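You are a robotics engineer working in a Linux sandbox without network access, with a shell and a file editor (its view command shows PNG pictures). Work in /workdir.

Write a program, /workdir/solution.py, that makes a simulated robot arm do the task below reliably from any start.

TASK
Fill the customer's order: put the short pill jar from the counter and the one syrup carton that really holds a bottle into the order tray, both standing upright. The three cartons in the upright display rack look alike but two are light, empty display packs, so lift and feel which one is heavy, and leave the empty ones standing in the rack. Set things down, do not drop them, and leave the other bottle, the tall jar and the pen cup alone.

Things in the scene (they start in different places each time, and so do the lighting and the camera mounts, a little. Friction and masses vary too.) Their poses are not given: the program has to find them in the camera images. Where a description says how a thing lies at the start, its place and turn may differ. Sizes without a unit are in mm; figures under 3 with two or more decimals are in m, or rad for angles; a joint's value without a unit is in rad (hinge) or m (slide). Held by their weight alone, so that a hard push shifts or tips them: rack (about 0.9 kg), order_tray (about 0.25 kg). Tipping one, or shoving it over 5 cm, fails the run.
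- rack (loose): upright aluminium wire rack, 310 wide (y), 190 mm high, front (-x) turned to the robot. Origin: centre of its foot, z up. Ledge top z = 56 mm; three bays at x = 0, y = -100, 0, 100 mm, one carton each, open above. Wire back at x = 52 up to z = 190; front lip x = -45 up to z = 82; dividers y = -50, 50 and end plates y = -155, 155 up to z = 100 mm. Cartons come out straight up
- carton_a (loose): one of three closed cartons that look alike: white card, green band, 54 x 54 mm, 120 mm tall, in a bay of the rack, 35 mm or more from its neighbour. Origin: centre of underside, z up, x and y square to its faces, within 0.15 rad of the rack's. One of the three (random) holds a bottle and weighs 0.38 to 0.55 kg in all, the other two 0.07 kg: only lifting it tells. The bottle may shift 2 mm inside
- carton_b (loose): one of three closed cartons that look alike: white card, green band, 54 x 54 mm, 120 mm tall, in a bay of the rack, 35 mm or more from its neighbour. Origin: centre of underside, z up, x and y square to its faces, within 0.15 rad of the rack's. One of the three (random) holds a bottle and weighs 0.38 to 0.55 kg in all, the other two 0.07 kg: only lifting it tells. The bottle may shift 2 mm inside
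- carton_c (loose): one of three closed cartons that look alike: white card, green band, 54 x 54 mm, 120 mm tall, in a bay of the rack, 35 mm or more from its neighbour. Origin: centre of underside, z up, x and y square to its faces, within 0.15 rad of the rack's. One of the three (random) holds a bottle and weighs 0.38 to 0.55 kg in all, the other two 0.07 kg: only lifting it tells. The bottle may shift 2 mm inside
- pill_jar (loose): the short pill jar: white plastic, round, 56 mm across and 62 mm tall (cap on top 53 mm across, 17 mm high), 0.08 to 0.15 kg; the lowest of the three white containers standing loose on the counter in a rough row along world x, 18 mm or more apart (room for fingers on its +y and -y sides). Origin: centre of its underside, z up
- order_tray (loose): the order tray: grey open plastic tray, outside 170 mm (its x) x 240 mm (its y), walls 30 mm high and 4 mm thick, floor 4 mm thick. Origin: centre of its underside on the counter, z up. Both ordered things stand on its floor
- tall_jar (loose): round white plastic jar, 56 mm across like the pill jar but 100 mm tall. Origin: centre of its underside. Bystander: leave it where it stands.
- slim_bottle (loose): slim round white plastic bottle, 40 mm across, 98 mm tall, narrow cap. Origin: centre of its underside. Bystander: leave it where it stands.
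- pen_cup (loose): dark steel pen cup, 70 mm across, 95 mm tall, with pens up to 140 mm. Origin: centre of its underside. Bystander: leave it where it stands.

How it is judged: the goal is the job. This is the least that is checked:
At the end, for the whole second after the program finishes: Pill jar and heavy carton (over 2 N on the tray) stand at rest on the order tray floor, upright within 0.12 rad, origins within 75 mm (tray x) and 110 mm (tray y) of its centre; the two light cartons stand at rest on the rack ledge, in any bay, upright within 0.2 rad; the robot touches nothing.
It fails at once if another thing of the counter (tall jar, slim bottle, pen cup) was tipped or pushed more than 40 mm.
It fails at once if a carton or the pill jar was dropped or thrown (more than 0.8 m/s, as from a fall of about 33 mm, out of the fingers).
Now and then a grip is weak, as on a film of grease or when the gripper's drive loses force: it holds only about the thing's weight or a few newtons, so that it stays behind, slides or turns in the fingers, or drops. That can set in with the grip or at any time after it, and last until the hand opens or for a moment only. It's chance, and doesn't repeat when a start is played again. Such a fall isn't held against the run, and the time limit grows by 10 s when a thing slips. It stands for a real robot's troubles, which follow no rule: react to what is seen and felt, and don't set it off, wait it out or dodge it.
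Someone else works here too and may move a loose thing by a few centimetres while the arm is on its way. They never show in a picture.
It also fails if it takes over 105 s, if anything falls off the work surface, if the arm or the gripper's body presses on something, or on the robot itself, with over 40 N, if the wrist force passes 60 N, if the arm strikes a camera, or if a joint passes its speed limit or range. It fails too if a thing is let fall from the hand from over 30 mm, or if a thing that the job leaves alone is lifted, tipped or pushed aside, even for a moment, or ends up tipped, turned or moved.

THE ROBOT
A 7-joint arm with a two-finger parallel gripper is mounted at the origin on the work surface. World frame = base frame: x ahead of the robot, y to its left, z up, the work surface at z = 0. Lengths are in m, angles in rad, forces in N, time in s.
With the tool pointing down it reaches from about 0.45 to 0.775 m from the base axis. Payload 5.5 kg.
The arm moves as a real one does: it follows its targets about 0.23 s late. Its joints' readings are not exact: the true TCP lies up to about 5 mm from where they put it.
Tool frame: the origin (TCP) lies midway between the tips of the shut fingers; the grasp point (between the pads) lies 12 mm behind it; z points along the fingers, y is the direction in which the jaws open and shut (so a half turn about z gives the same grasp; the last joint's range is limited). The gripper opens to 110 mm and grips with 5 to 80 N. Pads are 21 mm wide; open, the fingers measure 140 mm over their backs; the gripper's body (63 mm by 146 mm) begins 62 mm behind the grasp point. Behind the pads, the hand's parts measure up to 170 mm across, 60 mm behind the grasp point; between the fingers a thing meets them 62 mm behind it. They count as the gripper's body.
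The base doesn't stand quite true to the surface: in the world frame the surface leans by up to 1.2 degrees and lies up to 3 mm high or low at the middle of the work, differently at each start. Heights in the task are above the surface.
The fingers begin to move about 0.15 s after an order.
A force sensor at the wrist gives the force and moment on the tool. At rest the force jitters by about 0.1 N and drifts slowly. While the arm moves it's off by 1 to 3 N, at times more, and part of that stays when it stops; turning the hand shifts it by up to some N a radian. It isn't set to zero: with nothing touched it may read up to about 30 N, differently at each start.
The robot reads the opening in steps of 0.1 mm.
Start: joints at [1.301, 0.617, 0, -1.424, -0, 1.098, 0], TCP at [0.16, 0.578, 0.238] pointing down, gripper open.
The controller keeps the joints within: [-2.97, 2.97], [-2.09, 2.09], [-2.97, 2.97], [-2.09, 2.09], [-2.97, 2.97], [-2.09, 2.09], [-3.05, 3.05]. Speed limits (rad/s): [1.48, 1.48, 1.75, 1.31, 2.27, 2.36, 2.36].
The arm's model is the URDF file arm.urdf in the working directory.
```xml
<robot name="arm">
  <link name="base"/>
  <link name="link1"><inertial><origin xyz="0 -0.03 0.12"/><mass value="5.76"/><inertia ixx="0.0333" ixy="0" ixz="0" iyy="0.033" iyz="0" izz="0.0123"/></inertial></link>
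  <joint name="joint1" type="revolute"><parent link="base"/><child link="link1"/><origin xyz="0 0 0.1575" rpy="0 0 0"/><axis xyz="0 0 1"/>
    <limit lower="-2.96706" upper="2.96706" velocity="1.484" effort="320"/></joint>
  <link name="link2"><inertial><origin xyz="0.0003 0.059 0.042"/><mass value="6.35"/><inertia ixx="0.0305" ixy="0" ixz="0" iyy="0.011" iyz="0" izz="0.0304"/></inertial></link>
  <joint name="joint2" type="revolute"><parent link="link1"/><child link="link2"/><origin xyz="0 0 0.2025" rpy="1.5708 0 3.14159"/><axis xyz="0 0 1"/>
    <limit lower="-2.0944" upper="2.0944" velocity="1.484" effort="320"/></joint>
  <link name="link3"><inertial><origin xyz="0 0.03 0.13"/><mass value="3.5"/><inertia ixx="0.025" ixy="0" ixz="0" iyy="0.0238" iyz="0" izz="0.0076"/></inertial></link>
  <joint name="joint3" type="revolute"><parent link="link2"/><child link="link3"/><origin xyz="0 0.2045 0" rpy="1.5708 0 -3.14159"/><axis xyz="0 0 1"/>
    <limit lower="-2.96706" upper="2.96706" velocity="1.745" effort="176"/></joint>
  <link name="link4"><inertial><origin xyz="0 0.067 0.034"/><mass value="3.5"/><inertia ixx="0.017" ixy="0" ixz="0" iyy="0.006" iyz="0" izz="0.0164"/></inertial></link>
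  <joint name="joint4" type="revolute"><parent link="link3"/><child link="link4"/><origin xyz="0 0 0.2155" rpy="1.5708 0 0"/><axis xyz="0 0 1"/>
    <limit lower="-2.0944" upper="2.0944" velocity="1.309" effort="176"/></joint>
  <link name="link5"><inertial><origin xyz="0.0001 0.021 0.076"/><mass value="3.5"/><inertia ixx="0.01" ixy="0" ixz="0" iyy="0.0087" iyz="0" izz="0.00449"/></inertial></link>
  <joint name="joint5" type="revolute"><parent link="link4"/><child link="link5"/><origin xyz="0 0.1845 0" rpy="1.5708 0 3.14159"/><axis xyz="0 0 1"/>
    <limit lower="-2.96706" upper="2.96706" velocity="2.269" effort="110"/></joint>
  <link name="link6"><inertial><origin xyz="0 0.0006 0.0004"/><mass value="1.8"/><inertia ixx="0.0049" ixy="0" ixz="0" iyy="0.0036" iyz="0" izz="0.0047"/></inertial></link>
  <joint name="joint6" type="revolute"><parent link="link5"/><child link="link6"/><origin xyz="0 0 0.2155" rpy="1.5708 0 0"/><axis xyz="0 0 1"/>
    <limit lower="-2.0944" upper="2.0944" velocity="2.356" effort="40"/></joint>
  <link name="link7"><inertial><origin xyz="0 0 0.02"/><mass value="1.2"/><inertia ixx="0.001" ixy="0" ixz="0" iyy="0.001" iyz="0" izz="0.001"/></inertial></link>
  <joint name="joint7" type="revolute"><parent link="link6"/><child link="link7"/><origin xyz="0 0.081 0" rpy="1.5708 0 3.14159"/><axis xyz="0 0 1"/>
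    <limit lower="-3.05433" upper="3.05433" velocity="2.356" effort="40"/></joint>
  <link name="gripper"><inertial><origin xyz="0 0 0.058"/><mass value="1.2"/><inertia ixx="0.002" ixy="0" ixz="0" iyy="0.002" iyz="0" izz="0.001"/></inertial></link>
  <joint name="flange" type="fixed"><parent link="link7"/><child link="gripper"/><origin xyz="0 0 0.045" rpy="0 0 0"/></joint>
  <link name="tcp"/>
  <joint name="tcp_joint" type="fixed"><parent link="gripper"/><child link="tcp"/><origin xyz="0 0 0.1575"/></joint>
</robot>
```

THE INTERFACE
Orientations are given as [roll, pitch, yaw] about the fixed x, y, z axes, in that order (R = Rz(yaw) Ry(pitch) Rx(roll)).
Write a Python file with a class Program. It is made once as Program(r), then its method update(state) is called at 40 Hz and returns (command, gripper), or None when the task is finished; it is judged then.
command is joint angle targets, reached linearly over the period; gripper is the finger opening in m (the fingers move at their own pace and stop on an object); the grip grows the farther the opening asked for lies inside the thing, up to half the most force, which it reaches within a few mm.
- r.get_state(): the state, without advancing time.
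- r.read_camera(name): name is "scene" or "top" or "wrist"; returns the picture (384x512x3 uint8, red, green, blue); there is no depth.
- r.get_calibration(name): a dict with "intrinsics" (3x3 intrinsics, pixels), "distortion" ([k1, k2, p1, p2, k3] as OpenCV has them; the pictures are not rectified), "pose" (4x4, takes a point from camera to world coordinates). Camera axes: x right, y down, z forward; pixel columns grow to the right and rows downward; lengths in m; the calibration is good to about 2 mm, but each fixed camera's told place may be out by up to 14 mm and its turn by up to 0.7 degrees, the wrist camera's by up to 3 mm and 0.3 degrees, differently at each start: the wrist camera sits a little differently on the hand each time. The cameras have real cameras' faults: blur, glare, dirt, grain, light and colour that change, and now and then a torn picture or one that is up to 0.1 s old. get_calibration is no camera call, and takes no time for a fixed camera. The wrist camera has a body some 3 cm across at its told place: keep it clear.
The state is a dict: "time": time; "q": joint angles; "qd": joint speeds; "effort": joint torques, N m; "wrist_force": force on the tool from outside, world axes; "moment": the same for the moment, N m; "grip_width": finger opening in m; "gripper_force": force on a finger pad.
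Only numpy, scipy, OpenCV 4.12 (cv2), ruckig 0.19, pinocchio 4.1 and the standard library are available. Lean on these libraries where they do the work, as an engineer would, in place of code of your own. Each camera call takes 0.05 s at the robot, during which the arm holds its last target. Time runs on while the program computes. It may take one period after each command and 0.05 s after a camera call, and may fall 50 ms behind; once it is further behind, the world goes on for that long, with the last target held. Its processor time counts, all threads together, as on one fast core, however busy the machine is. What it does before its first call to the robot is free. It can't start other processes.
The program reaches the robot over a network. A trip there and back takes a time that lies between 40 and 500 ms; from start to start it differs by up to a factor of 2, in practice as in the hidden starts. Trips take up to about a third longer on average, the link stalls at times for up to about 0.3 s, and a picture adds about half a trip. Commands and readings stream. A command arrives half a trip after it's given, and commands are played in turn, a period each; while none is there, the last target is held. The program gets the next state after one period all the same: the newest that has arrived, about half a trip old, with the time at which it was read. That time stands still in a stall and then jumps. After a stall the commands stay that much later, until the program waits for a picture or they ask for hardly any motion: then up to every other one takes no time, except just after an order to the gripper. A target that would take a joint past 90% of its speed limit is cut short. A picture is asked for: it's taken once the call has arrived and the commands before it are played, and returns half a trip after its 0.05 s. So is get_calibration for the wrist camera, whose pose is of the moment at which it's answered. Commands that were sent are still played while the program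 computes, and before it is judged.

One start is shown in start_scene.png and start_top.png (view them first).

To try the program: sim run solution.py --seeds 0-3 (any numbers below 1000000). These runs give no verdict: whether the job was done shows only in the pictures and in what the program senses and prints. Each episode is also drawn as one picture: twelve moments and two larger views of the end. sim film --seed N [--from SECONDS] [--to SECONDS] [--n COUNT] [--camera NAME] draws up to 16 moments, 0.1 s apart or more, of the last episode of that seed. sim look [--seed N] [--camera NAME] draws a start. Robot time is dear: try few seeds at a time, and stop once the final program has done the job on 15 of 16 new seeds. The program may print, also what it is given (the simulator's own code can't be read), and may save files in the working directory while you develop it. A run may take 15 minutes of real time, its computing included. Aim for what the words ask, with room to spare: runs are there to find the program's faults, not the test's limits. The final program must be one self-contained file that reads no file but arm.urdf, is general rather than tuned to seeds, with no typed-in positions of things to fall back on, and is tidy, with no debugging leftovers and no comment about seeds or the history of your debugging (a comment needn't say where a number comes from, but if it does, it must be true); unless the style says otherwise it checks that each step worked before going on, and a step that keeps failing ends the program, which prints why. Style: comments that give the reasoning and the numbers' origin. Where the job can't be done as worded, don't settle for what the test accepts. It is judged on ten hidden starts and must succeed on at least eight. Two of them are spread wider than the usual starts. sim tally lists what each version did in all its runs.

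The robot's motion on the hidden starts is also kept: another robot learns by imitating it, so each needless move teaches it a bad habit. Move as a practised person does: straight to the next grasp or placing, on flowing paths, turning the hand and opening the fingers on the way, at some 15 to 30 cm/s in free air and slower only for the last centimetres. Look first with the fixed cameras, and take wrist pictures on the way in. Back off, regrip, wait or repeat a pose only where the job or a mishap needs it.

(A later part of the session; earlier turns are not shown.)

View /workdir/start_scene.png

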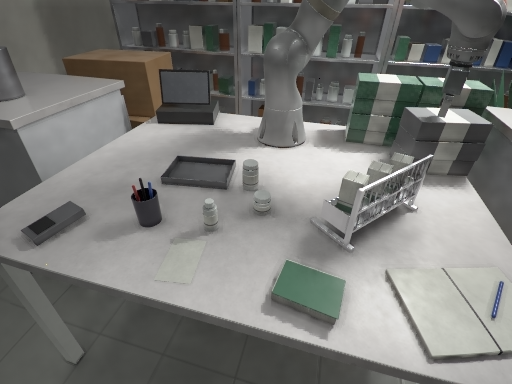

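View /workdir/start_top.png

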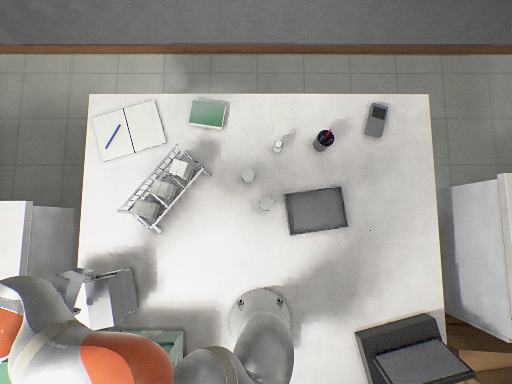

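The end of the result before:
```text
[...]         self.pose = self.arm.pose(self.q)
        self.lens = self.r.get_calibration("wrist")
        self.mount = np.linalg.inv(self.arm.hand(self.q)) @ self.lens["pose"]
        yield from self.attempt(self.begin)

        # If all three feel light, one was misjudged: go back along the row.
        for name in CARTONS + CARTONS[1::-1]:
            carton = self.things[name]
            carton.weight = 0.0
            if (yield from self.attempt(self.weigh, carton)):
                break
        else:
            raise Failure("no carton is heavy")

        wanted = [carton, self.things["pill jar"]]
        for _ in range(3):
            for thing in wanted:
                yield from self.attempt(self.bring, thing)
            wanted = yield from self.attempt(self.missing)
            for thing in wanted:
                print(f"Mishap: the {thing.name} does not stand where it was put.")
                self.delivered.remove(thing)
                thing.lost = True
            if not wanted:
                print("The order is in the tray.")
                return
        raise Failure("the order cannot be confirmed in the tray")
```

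```bash
cd /workdir && sim run solution.py --seeds 100-103
```

```text
seed 100: ran (27.9 s, 0.61 s of it while the program computed)
  peaks (forces smoothed over 0.04 s; joint_speed as a share of its limit): {'wrist_N': 19.59, 'joint_speed': 0.44}
  printed:
    The first carton weighs 0.7 N.
    The second carton weighs 4.6 N.
    The order is in the tray.
seed 101: ran (33.89 s, 0.58 s of it while the program computed)
  peaks (forces smoothed over 0.04 s; joint_speed as a share of its limit): {'wrist_N': 20.94, 'joint_speed': 0.55}
  printed:
    The first carton weighs 0.7 N.
    The second carton weighs 0.8 N.
    The third carton weighs 5.1 N.
    The order is in the tray.
seed 102: ran (36.08 s, 0.66 s of it while the program computed)
  peaks (forces smoothed over 0.04 s; joint_speed as a share of its limit): {'wrist_N': 22.53, 'joint_speed': 0.55}; upsets: ['pill_jar was moved 26 mm at 17.9 s']
  printed:
    The first carton weighs 0.8 N.
    The second carton weighs 0.9 N.
    The third carton weighs 4.5 N.
    The order is in the tray.
seed 103: ran (39.37 s, 0.7 s of it while the program computed)
  peaks (forces smoothed over 0.04 s; joint_speed as a share of its limit): {'wrist_N': 19.16, 'joint_speed': 0.36}; upsets: ['pill_jar was moved 18 mm at 18.1 s']
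  printed:
    The first carton weighs 1.0 N.
    The second carton weighs 0.9 N.
    The third carton weighs 4.6 N.
    Mishap: the grip on the pill jar is weak.
    The order is in the tray.
seed 100 drawn, picture: /workdir/pics/film_52_100.png
seed 101 drawn, picture: /workdir/pics/film_52_101.png
seed 102 drawn, picture: /workdir/pics/film_52_102.png
seed 103 drawn, picture: /workdir/pics/film_52_103.png
4 run
```

View /workdir/pics/film_52_100.png

View /workdir/pics/film_52_101.png

View /workdir/pics/film_52_102.png

View /workdir/pics/film_52_103.png

```bash
cd /workdir && sim tally | tail -3; sim --help
```

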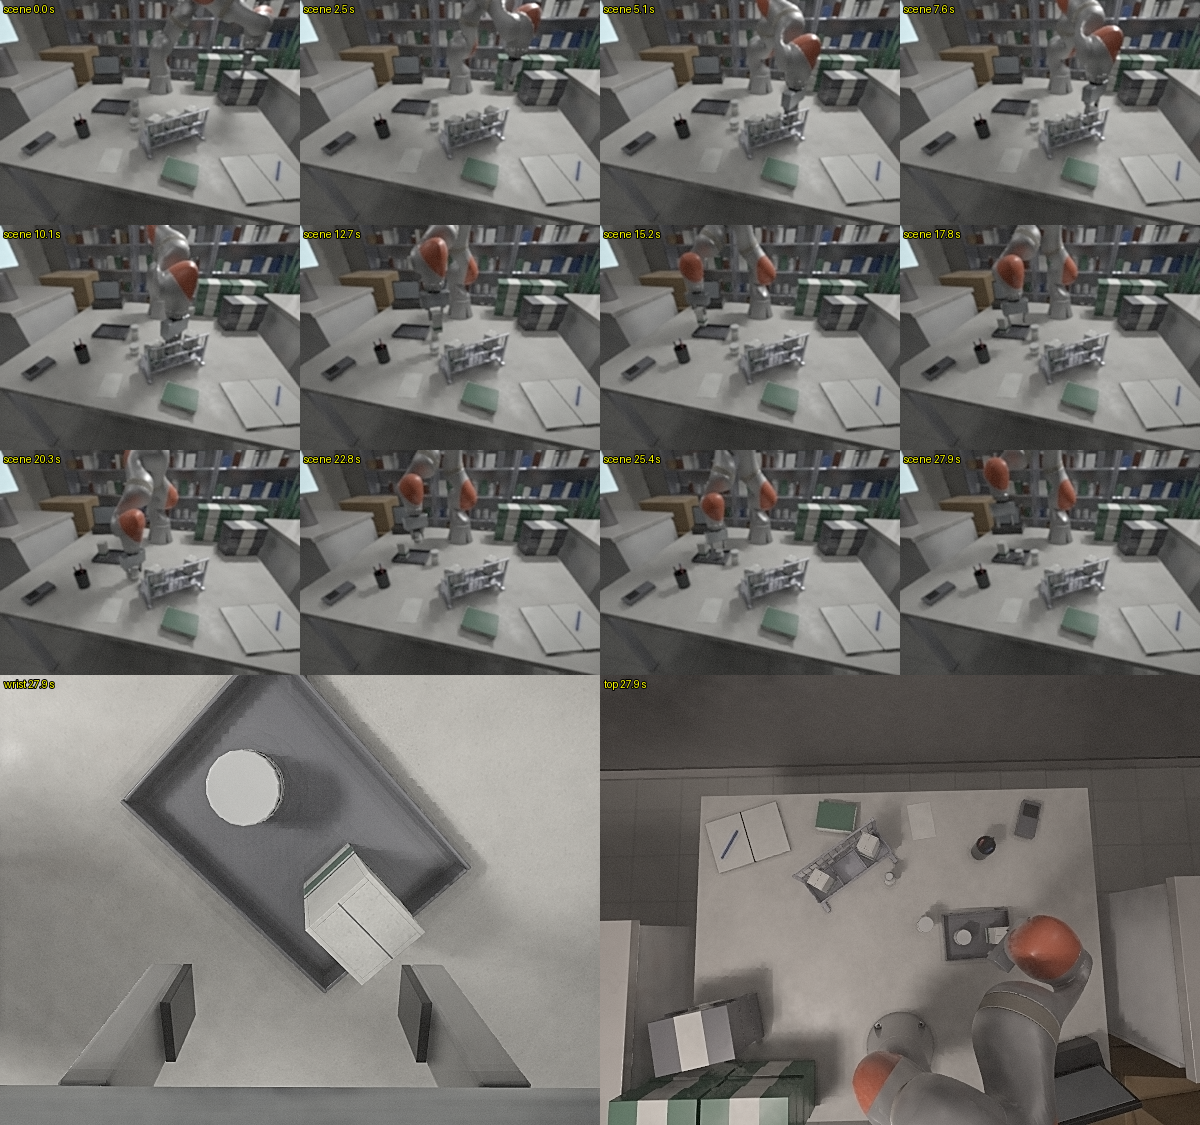

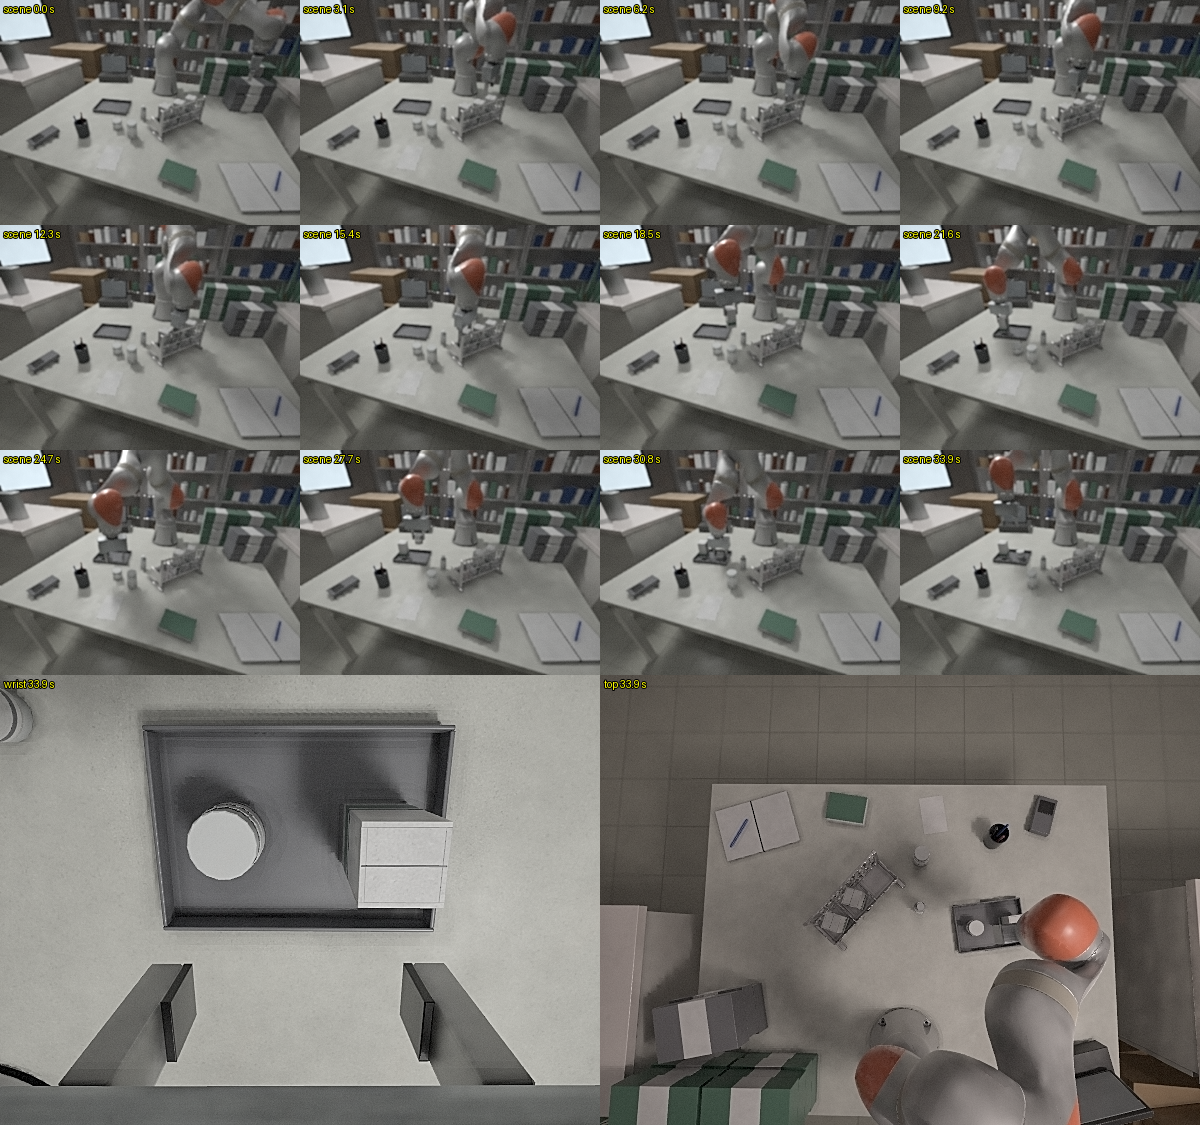

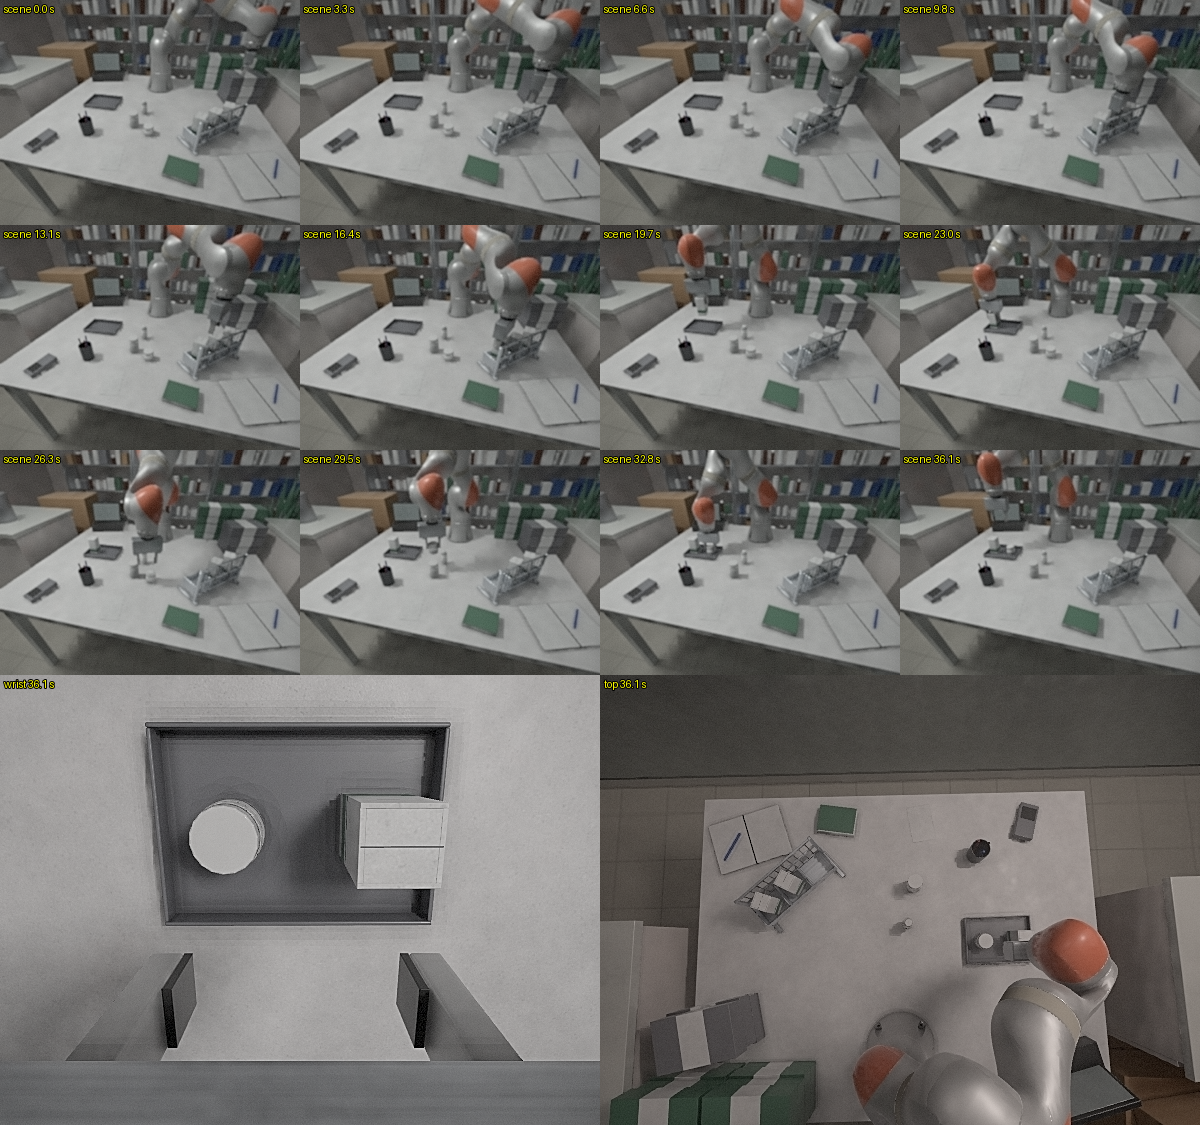

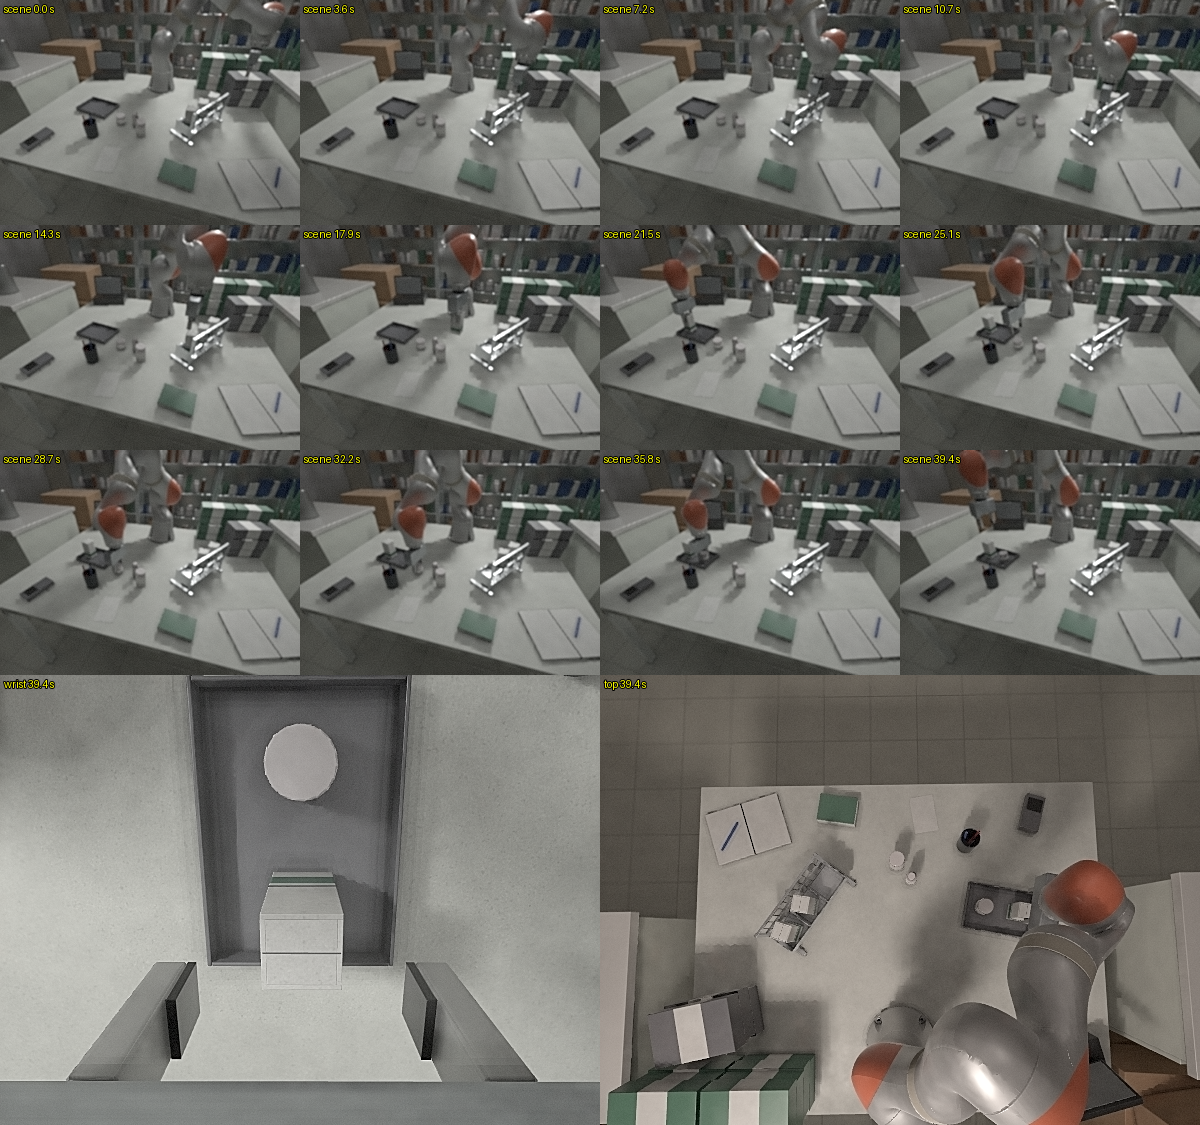

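```text
version 16, dev/run.py: 1 runs, on seeds 20; peak wrist force 24 N, highest fall 89 mm, largest shift of a thing to be left alone 612 mm
version 17, dev/run.py: 1 runs, on seeds 16; peak wrist force 20 N, highest fall 2 mm, largest shift of a thing to be left alone 545 mm
version 18, solution.py as it stands: 4 runs, on seeds 100-103; peak wrist force 22 N, highest fall 2 mm, largest shift of a thing to be left alone 774 mm
usage: sim [-h] {run,look,film,tally} ...

positional arguments:
  {run,look,film,tally}

options:
  -h, --help            show this help message and exit
```

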